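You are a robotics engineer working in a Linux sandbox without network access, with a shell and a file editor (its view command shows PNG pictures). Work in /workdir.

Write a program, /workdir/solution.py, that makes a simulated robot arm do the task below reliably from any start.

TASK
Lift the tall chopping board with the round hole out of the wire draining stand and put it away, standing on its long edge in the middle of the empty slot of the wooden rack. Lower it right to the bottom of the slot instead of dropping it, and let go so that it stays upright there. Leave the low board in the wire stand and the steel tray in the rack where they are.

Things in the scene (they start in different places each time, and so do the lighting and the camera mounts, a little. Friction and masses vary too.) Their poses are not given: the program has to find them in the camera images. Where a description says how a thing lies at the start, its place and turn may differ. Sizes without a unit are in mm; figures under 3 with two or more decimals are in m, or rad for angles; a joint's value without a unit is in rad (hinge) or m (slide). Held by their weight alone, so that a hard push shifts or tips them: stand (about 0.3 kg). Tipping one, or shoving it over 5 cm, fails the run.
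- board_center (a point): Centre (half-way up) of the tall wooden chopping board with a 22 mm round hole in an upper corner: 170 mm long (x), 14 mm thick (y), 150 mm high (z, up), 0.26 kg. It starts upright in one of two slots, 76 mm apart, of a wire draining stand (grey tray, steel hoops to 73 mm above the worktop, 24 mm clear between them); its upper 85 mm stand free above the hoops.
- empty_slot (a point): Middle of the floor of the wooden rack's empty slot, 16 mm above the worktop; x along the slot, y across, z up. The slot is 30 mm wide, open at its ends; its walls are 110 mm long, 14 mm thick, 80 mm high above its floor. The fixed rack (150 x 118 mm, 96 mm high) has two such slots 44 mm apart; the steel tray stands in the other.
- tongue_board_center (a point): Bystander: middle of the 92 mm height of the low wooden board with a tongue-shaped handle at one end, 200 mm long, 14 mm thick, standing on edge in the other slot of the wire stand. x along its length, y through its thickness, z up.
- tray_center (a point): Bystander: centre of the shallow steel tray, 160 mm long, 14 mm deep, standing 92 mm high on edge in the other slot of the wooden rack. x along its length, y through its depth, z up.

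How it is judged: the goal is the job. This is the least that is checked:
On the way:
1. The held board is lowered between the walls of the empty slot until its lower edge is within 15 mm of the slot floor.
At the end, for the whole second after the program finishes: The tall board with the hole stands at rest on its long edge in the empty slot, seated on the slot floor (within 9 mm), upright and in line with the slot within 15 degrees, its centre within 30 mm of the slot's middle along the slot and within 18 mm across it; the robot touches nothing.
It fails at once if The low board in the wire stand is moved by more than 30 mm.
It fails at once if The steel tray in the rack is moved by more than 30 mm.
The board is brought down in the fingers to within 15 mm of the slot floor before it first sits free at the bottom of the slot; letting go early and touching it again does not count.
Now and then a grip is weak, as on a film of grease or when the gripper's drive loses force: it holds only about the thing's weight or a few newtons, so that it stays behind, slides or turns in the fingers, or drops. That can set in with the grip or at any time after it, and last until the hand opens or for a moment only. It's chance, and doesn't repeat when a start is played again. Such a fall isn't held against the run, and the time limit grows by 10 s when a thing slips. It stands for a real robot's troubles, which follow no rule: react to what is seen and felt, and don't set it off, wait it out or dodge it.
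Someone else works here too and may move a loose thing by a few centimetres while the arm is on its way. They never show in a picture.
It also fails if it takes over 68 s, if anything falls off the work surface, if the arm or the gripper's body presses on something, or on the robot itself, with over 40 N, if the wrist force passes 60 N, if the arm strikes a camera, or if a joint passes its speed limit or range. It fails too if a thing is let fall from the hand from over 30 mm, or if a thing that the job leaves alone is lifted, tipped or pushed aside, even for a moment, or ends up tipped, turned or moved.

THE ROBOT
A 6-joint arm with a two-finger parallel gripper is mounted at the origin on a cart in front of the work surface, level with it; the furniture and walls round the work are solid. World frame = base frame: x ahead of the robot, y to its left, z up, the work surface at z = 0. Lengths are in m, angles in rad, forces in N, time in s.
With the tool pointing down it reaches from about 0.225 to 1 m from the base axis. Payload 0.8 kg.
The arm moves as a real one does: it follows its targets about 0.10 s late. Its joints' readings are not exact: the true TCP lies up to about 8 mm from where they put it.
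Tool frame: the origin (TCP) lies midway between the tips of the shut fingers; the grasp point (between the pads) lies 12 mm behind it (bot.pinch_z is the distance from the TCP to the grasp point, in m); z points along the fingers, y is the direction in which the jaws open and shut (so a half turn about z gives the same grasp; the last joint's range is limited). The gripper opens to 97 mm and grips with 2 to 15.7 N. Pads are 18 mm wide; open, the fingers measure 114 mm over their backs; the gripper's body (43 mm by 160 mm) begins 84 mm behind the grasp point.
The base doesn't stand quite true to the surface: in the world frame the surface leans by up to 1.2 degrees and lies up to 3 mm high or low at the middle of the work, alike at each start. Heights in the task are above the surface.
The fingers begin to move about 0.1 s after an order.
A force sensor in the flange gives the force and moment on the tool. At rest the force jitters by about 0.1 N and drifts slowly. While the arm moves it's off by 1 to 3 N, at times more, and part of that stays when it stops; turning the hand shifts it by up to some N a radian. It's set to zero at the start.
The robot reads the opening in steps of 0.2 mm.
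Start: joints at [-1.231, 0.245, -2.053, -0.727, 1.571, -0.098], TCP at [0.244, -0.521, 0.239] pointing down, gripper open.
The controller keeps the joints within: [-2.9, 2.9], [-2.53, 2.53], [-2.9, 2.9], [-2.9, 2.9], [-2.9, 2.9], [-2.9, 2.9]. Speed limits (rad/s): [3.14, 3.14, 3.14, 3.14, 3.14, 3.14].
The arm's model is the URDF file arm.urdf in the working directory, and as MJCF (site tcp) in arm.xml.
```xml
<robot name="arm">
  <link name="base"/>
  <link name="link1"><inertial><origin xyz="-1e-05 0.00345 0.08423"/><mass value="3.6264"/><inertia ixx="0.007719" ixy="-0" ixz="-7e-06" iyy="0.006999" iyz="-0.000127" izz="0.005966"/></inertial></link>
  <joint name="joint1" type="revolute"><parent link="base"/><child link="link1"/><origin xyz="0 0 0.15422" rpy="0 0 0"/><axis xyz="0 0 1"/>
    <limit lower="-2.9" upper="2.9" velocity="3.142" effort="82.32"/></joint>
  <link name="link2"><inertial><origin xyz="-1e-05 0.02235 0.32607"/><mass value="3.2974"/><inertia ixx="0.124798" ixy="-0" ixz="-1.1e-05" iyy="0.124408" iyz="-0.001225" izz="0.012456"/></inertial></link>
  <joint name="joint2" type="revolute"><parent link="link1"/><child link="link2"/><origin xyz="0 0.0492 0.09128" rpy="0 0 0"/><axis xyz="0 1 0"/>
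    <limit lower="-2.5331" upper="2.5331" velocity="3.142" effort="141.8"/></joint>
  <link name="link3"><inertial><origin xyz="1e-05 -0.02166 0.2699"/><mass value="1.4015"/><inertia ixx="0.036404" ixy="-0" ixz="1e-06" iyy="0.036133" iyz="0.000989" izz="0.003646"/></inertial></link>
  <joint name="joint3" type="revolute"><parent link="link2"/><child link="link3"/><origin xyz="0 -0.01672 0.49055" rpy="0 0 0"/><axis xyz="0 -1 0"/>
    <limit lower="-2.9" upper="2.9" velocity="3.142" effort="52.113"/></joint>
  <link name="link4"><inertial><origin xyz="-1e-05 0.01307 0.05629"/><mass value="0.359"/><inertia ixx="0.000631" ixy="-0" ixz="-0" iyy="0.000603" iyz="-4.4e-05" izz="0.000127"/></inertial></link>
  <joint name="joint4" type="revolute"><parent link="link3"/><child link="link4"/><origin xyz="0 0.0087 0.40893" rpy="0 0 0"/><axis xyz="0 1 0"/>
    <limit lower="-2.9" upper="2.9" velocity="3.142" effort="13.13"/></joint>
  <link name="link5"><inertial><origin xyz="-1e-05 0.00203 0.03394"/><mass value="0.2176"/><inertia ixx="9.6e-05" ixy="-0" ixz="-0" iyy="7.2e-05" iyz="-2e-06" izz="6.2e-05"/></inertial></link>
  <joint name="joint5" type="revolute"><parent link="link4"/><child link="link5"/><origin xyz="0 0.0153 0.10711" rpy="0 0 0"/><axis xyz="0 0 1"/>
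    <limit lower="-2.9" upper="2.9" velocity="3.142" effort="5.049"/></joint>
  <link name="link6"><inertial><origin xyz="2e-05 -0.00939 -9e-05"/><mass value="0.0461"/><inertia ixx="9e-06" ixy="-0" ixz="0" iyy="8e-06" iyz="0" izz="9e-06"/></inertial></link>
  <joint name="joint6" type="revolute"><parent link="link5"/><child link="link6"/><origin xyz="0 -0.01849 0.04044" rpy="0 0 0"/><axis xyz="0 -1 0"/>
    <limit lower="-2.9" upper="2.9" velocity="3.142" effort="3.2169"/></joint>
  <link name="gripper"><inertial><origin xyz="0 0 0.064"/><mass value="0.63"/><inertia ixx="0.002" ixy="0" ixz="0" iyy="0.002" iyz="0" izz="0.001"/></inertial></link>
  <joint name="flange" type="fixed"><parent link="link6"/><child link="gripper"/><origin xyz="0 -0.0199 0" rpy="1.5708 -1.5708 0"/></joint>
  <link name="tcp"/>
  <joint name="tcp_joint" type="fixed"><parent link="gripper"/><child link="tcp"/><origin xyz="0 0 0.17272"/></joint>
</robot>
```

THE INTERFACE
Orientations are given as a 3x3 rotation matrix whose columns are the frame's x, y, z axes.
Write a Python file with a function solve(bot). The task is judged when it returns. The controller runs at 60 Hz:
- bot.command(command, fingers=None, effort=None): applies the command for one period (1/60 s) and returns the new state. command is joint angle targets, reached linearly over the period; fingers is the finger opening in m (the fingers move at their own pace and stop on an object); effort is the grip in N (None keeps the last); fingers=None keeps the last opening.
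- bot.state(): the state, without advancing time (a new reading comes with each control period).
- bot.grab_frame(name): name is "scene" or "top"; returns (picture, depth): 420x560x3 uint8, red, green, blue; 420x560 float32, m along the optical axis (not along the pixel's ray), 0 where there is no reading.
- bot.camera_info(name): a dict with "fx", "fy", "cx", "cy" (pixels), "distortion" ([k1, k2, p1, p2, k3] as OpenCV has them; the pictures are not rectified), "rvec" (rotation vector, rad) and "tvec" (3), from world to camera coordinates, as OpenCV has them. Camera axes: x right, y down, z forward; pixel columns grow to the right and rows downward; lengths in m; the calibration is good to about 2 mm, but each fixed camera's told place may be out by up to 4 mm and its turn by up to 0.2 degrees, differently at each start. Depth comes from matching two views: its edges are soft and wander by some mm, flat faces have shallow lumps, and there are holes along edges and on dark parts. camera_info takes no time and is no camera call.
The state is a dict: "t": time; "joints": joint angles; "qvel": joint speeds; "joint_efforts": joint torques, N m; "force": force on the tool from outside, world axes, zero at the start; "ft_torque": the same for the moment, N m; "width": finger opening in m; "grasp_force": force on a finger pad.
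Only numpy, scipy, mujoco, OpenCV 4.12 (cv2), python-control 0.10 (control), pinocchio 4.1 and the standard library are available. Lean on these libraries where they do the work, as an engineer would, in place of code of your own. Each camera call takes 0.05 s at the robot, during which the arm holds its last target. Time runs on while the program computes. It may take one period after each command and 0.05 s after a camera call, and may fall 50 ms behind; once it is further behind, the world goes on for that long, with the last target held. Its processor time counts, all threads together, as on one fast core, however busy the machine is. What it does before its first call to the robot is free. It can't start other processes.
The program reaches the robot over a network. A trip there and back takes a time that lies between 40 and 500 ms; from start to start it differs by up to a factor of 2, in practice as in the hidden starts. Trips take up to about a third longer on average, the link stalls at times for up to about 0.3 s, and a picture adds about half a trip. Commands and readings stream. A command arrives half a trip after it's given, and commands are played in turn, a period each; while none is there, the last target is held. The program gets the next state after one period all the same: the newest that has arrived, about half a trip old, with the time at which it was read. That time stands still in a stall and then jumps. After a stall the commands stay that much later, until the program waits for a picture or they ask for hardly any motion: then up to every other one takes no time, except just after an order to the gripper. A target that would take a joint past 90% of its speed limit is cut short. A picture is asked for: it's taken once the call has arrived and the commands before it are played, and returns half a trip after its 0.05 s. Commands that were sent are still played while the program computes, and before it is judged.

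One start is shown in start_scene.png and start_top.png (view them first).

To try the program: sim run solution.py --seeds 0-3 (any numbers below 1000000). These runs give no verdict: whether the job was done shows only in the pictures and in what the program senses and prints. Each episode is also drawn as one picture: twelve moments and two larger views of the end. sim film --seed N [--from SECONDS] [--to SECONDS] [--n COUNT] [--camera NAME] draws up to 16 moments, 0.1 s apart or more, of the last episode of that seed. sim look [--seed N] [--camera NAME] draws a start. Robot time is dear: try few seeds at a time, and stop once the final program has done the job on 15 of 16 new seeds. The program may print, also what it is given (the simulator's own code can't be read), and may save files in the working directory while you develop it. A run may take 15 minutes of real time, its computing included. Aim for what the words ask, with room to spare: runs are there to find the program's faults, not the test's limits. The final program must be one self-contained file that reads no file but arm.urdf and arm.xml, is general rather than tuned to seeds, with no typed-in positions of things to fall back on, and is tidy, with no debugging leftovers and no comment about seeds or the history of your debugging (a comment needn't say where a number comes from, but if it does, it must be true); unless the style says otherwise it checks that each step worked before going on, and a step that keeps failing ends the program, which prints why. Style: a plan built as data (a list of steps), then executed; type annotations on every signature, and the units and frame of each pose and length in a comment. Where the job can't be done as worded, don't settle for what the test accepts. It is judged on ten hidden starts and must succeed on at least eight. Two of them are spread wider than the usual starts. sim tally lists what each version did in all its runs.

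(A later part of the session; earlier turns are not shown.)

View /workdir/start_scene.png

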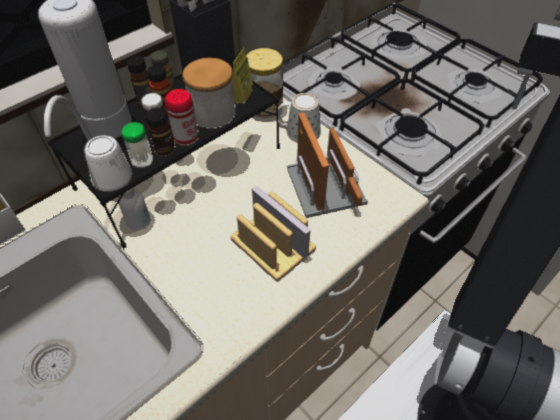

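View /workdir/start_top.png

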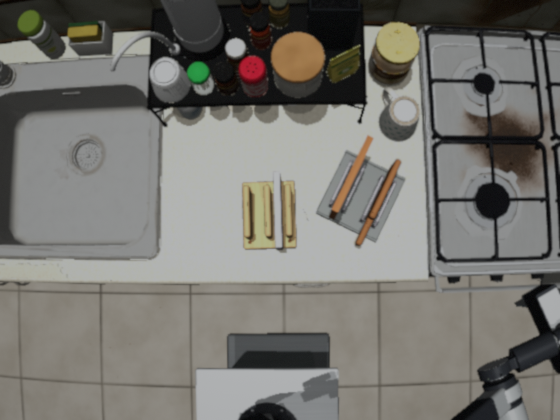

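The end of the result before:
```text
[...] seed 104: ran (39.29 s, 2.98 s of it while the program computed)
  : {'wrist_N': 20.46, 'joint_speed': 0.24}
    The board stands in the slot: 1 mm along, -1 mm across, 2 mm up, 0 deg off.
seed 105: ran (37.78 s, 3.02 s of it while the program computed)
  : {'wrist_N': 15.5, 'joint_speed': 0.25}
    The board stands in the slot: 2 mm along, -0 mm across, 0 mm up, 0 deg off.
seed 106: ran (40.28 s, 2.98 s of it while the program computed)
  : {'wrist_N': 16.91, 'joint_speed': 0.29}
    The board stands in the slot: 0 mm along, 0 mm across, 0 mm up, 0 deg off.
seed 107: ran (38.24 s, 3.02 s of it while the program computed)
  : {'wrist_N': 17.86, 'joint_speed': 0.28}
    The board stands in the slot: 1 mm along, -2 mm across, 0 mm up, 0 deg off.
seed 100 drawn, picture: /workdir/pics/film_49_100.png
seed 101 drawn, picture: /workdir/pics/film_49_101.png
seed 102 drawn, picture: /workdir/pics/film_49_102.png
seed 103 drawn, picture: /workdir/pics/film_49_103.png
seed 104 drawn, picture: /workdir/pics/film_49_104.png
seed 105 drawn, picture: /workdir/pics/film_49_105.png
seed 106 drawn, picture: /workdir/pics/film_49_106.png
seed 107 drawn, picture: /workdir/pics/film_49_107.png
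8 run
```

```bash
cd /workdir; sim run solution.py --seeds 108-115 | sed 's/peaks (forces.*limit)//' | grep -v -e printed -e drawn
python3 - <<'E'
import cv2,glob,numpy as np
T=[];D=[]
for s in range(100,116):
    im=cv2.imread(glob.glob(f'pics/film_*_{s}.png')[0]);T.append(cv2.resize(im[675+100:675+320,160:460],None,fx=1.45,fy=1.45,interpolation=cv2.INTER_CUBIC))
    a,b=im[:225,:300],im[450:675,900:1200];D.append(cv2.resize(np.clip(cv2.absdiff(a,b).astype(int)*3,0,255).astype('u1')[60:200,80:230],None,fx=2.9,fy=2.9))
g=lambda T:np.vstack([np.hstack(T[i:i+4]) for i in range(0,16,4)])
cv2.imwrite('pics/ends.png',g(T));cv2.imwrite('pics/diff.png',g(D))
E
```

View /workdir/pics/ends.png

View /workdir/pics/diff.png

```text
seed 108: ran (36.06 s, 3.08 s of it while the program computed)
  : {'wrist_N': 16.95, 'joint_speed': 0.26}
    The board stands in the slot: 1 mm along, -2 mm across, 0 mm up, 0 deg off.
seed 109: ran (38.36 s, 3.13 s of it while the program computed)
  : {'wrist_N': 6.17, 'joint_speed': 0.32}
    The board stands in the slot: -1 mm along, -1 mm across, 2 mm up, 0 deg off.
seed 110: ran (37.99 s, 3.06 s of it while the program computed)
  : {'wrist_N': 23.99, 'joint_speed': 0.28}
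    The board stands in the slot: 0 mm along, 0 mm across, 2 mm up, 0 deg off.
seed 111: ran (39.26 s, 3.03 s of it while the program computed)
  : {'wrist_N': 22.15, 'joint_speed': 0.26}
    The board stands in the slot: 0 mm along, -1 mm across, 1 mm up, 0 deg off.
seed 112: ran (36.38 s, 3.02 s of it while the program computed)
  : {'wrist_N': 14.19, 'joint_speed': 0.26}
    The board stands in the slot: 2 mm along, -1 mm across, -1 mm up, 0 deg off.
seed 113: ran (39.08 s, 3.06 s of it while the program computed)
  : {'wrist_N': 19.38, 'joint_speed': 0.26}
    The board stands in the slot: 1 mm along, -0 mm across, 3 mm up, 0 deg off.
seed 114: ran (36.2 s, 3.11 s of it while the program computed)
  : {'wrist_N': 23.71, 'joint_speed': 0.33}
    The board stands in the slot: 1 mm along, 0 mm across, 3 mm up, 0 deg off.
seed 115: ran (36.41 s, 3.02 s of it while the program computed)
  : {'wrist_N': 19.89, 'joint_speed': 0.31}
    The board stands in the slot: -1 mm along, -1 mm across, 1 mm up, 0 deg off.
8 run
```

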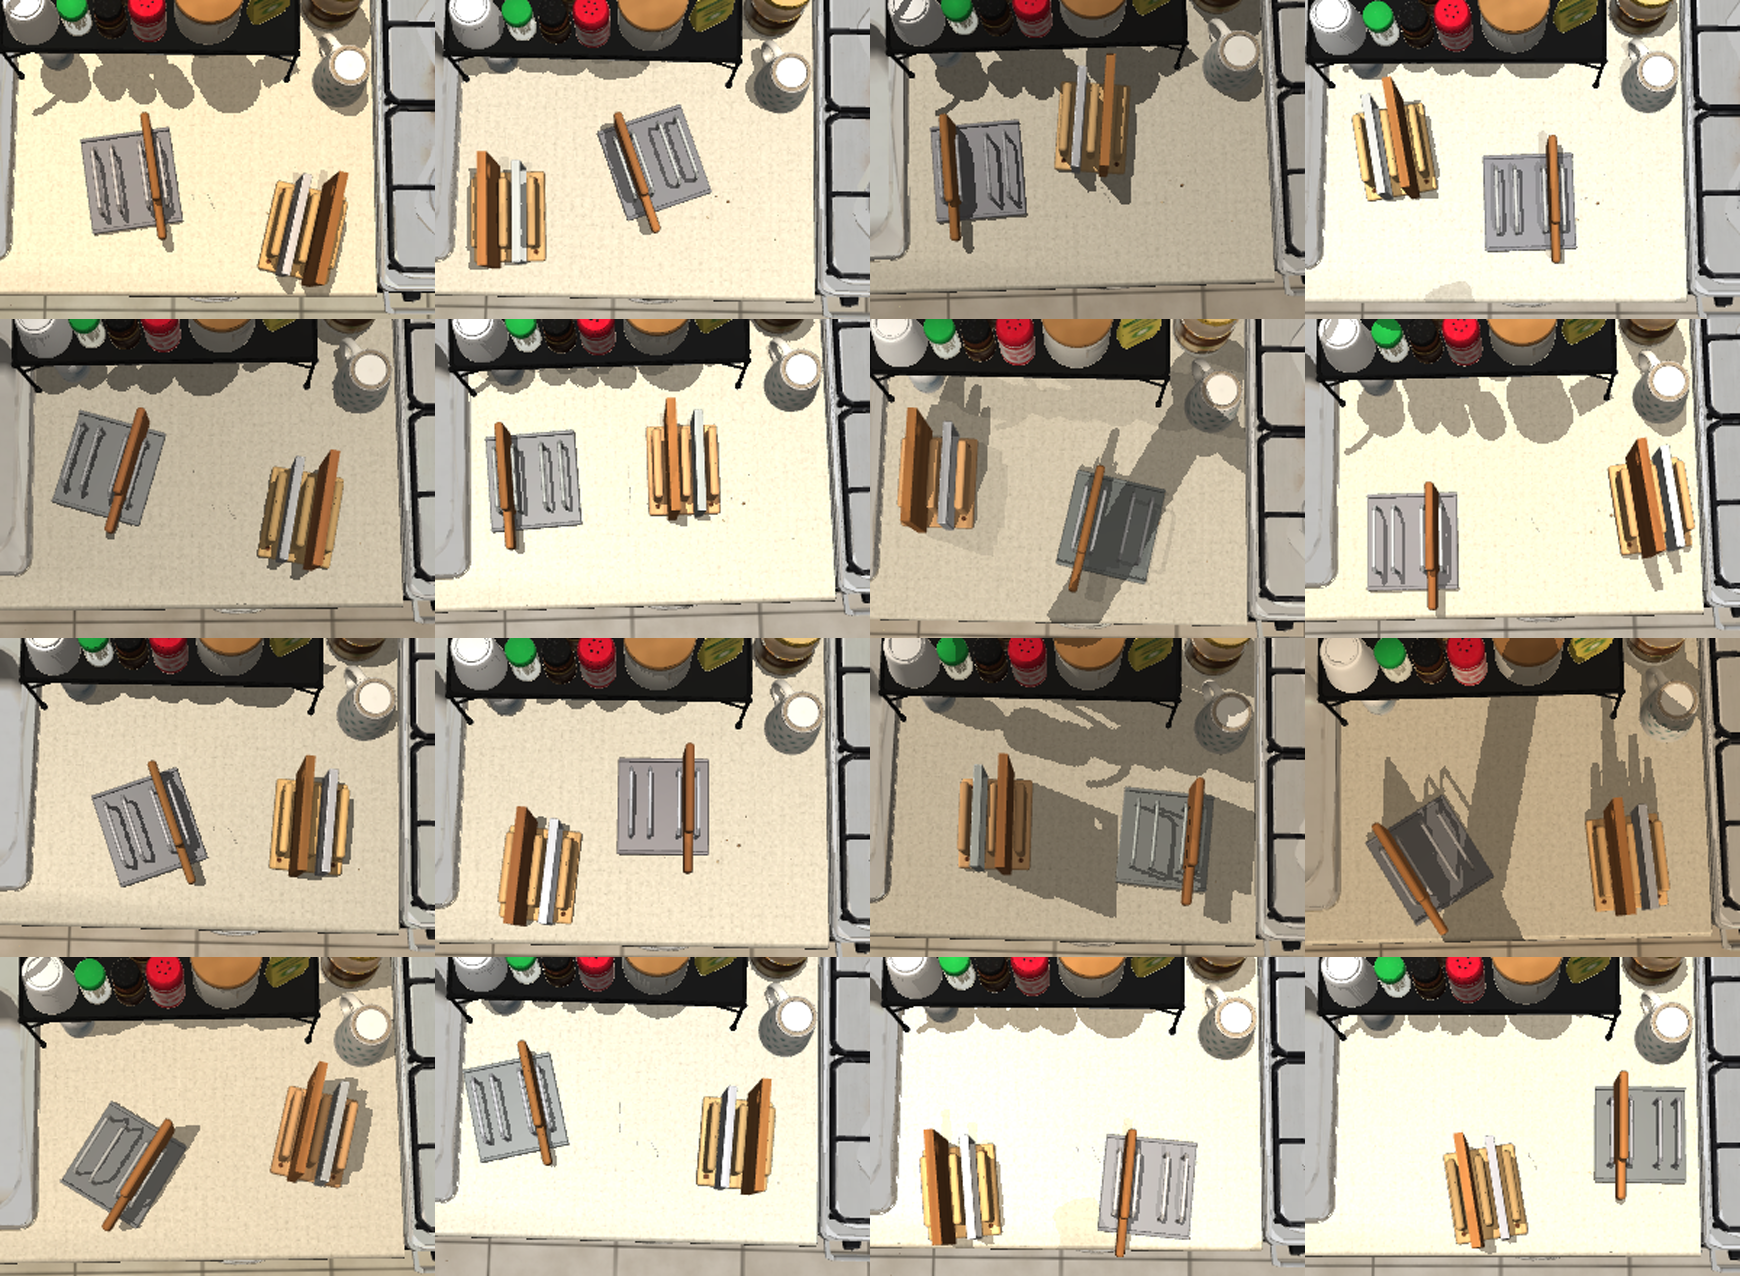

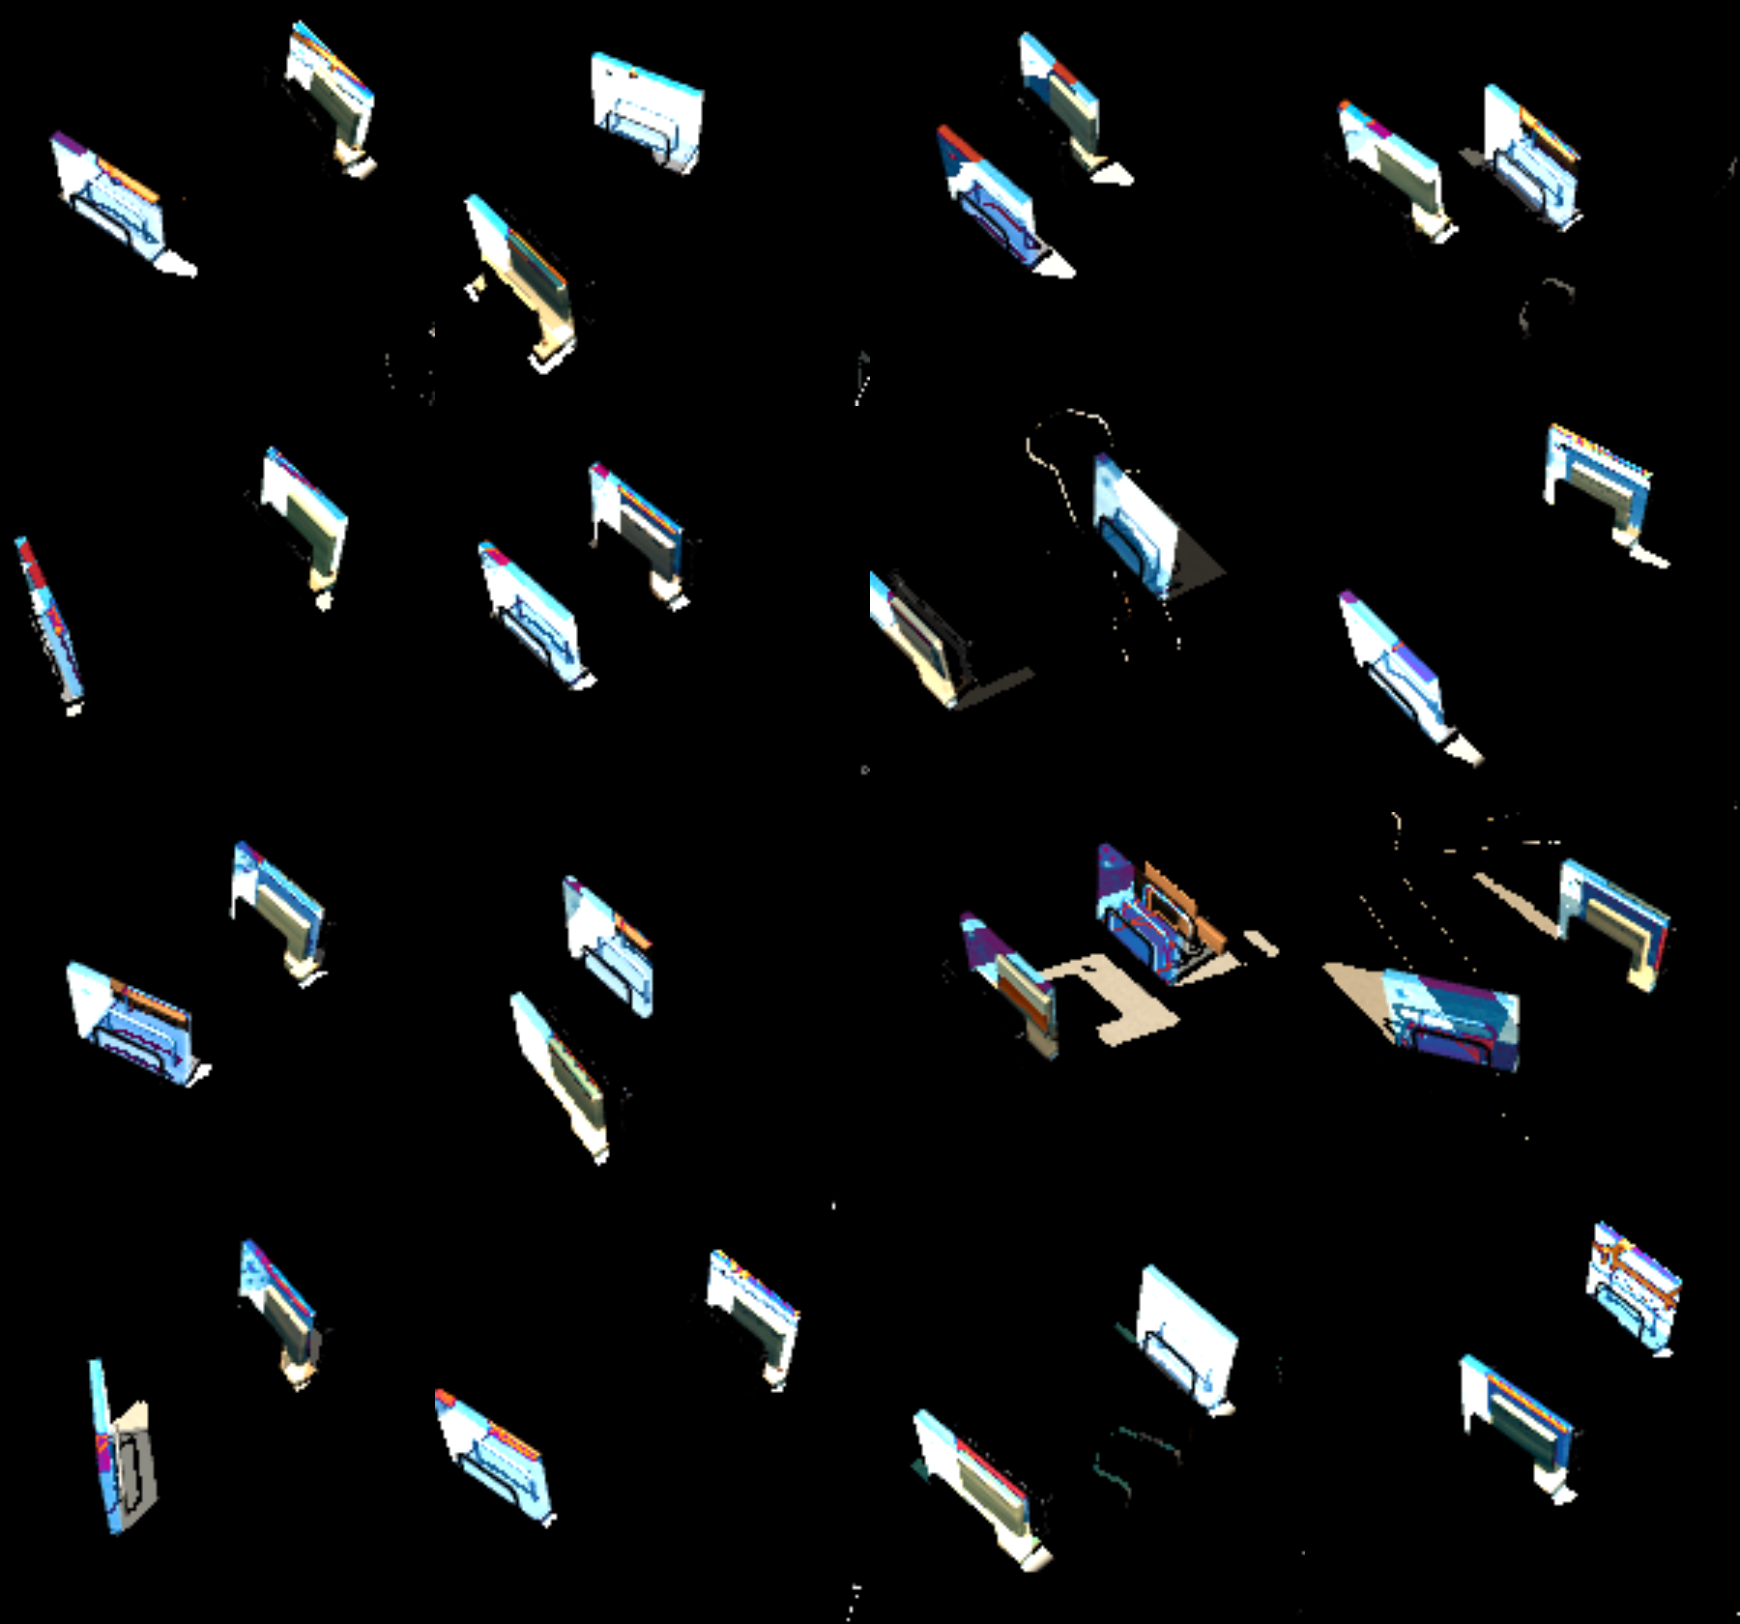

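```bash
cd /workdir; mkdir -p dev && mv data log.txt *.sh $(ls *.py | grep -v '^solution.py$') dev/; rm -rf __pycache__; ls; sim tally | tail -30; grep -n -i -E "debug|DEB|seed" solution.py
```

```text
arm.urdf
arm.xml
dev
pics
solution.py
start_scene.png
start_top.png
versions 1-4: 23 runs
version 5, dev.py: 8 runs, on seeds 11-18; peak wrist force 21 N, highest fall 0 mm, largest shift of a thing to be left alone 0 mm
version 6, dev.py: 1 runs, on seeds 20; peak wrist force 4 N, highest fall 1 mm, largest shift of a thing to be left alone 0 mm
version 7, dev.py: 1 runs, on seeds 21; peak wrist force 62 N, highest fall 69 mm, largest shift of a thing to be left alone 1 mm
version 8, dev.py: 1 runs, on seeds 22; peak wrist force 17 N, highest fall 88 mm, largest shift of a thing to be left alone 0 mm
version 9, dev.py: 1 runs, on seeds 23; peak wrist force 19 N, highest fall 33 mm, largest shift of a thing to be left alone 8 mm
version 10, dev.py: 1 runs, on seeds 21; peak wrist force 21 N, highest fall 90 mm, largest shift of a thing to be left alone 0 mm
version 11, dev.py: 1 runs, on seeds 24; peak wrist force 18 N, highest fall 66 mm, largest shift of a thing to be left alone 0 mm
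version 12, dev.py: 1 runs, on seeds 25; peak wrist force 20 N, highest fall 3 mm, largest shift of a thing to be left alone 0 mm
version 13, dev.py: 1 runs, on seeds 26; peak wrist force 14 N, highest fall 0 mm, largest shift of a thing to be left alone 0 mm
version 14, dev.py: 1 runs, on seeds 27; peak wrist force 28 N, highest fall 17 mm, largest shift of a thing to be left alone 0 mm
version 15, dev.py: 1 runs, on seeds 28; peak wrist force 4 N, highest fall 0 mm, largest shift of a thing to be left alone 0 mm
version 16, solution.py as it stands: 16 runs, on seeds 100-115; peak wrist force 24 N, highest fall 0 mm, largest shift of a thing to be left alone 0 mm
203:                                    vectorized=True, updating="deferred", polish=False, seed=0)
```

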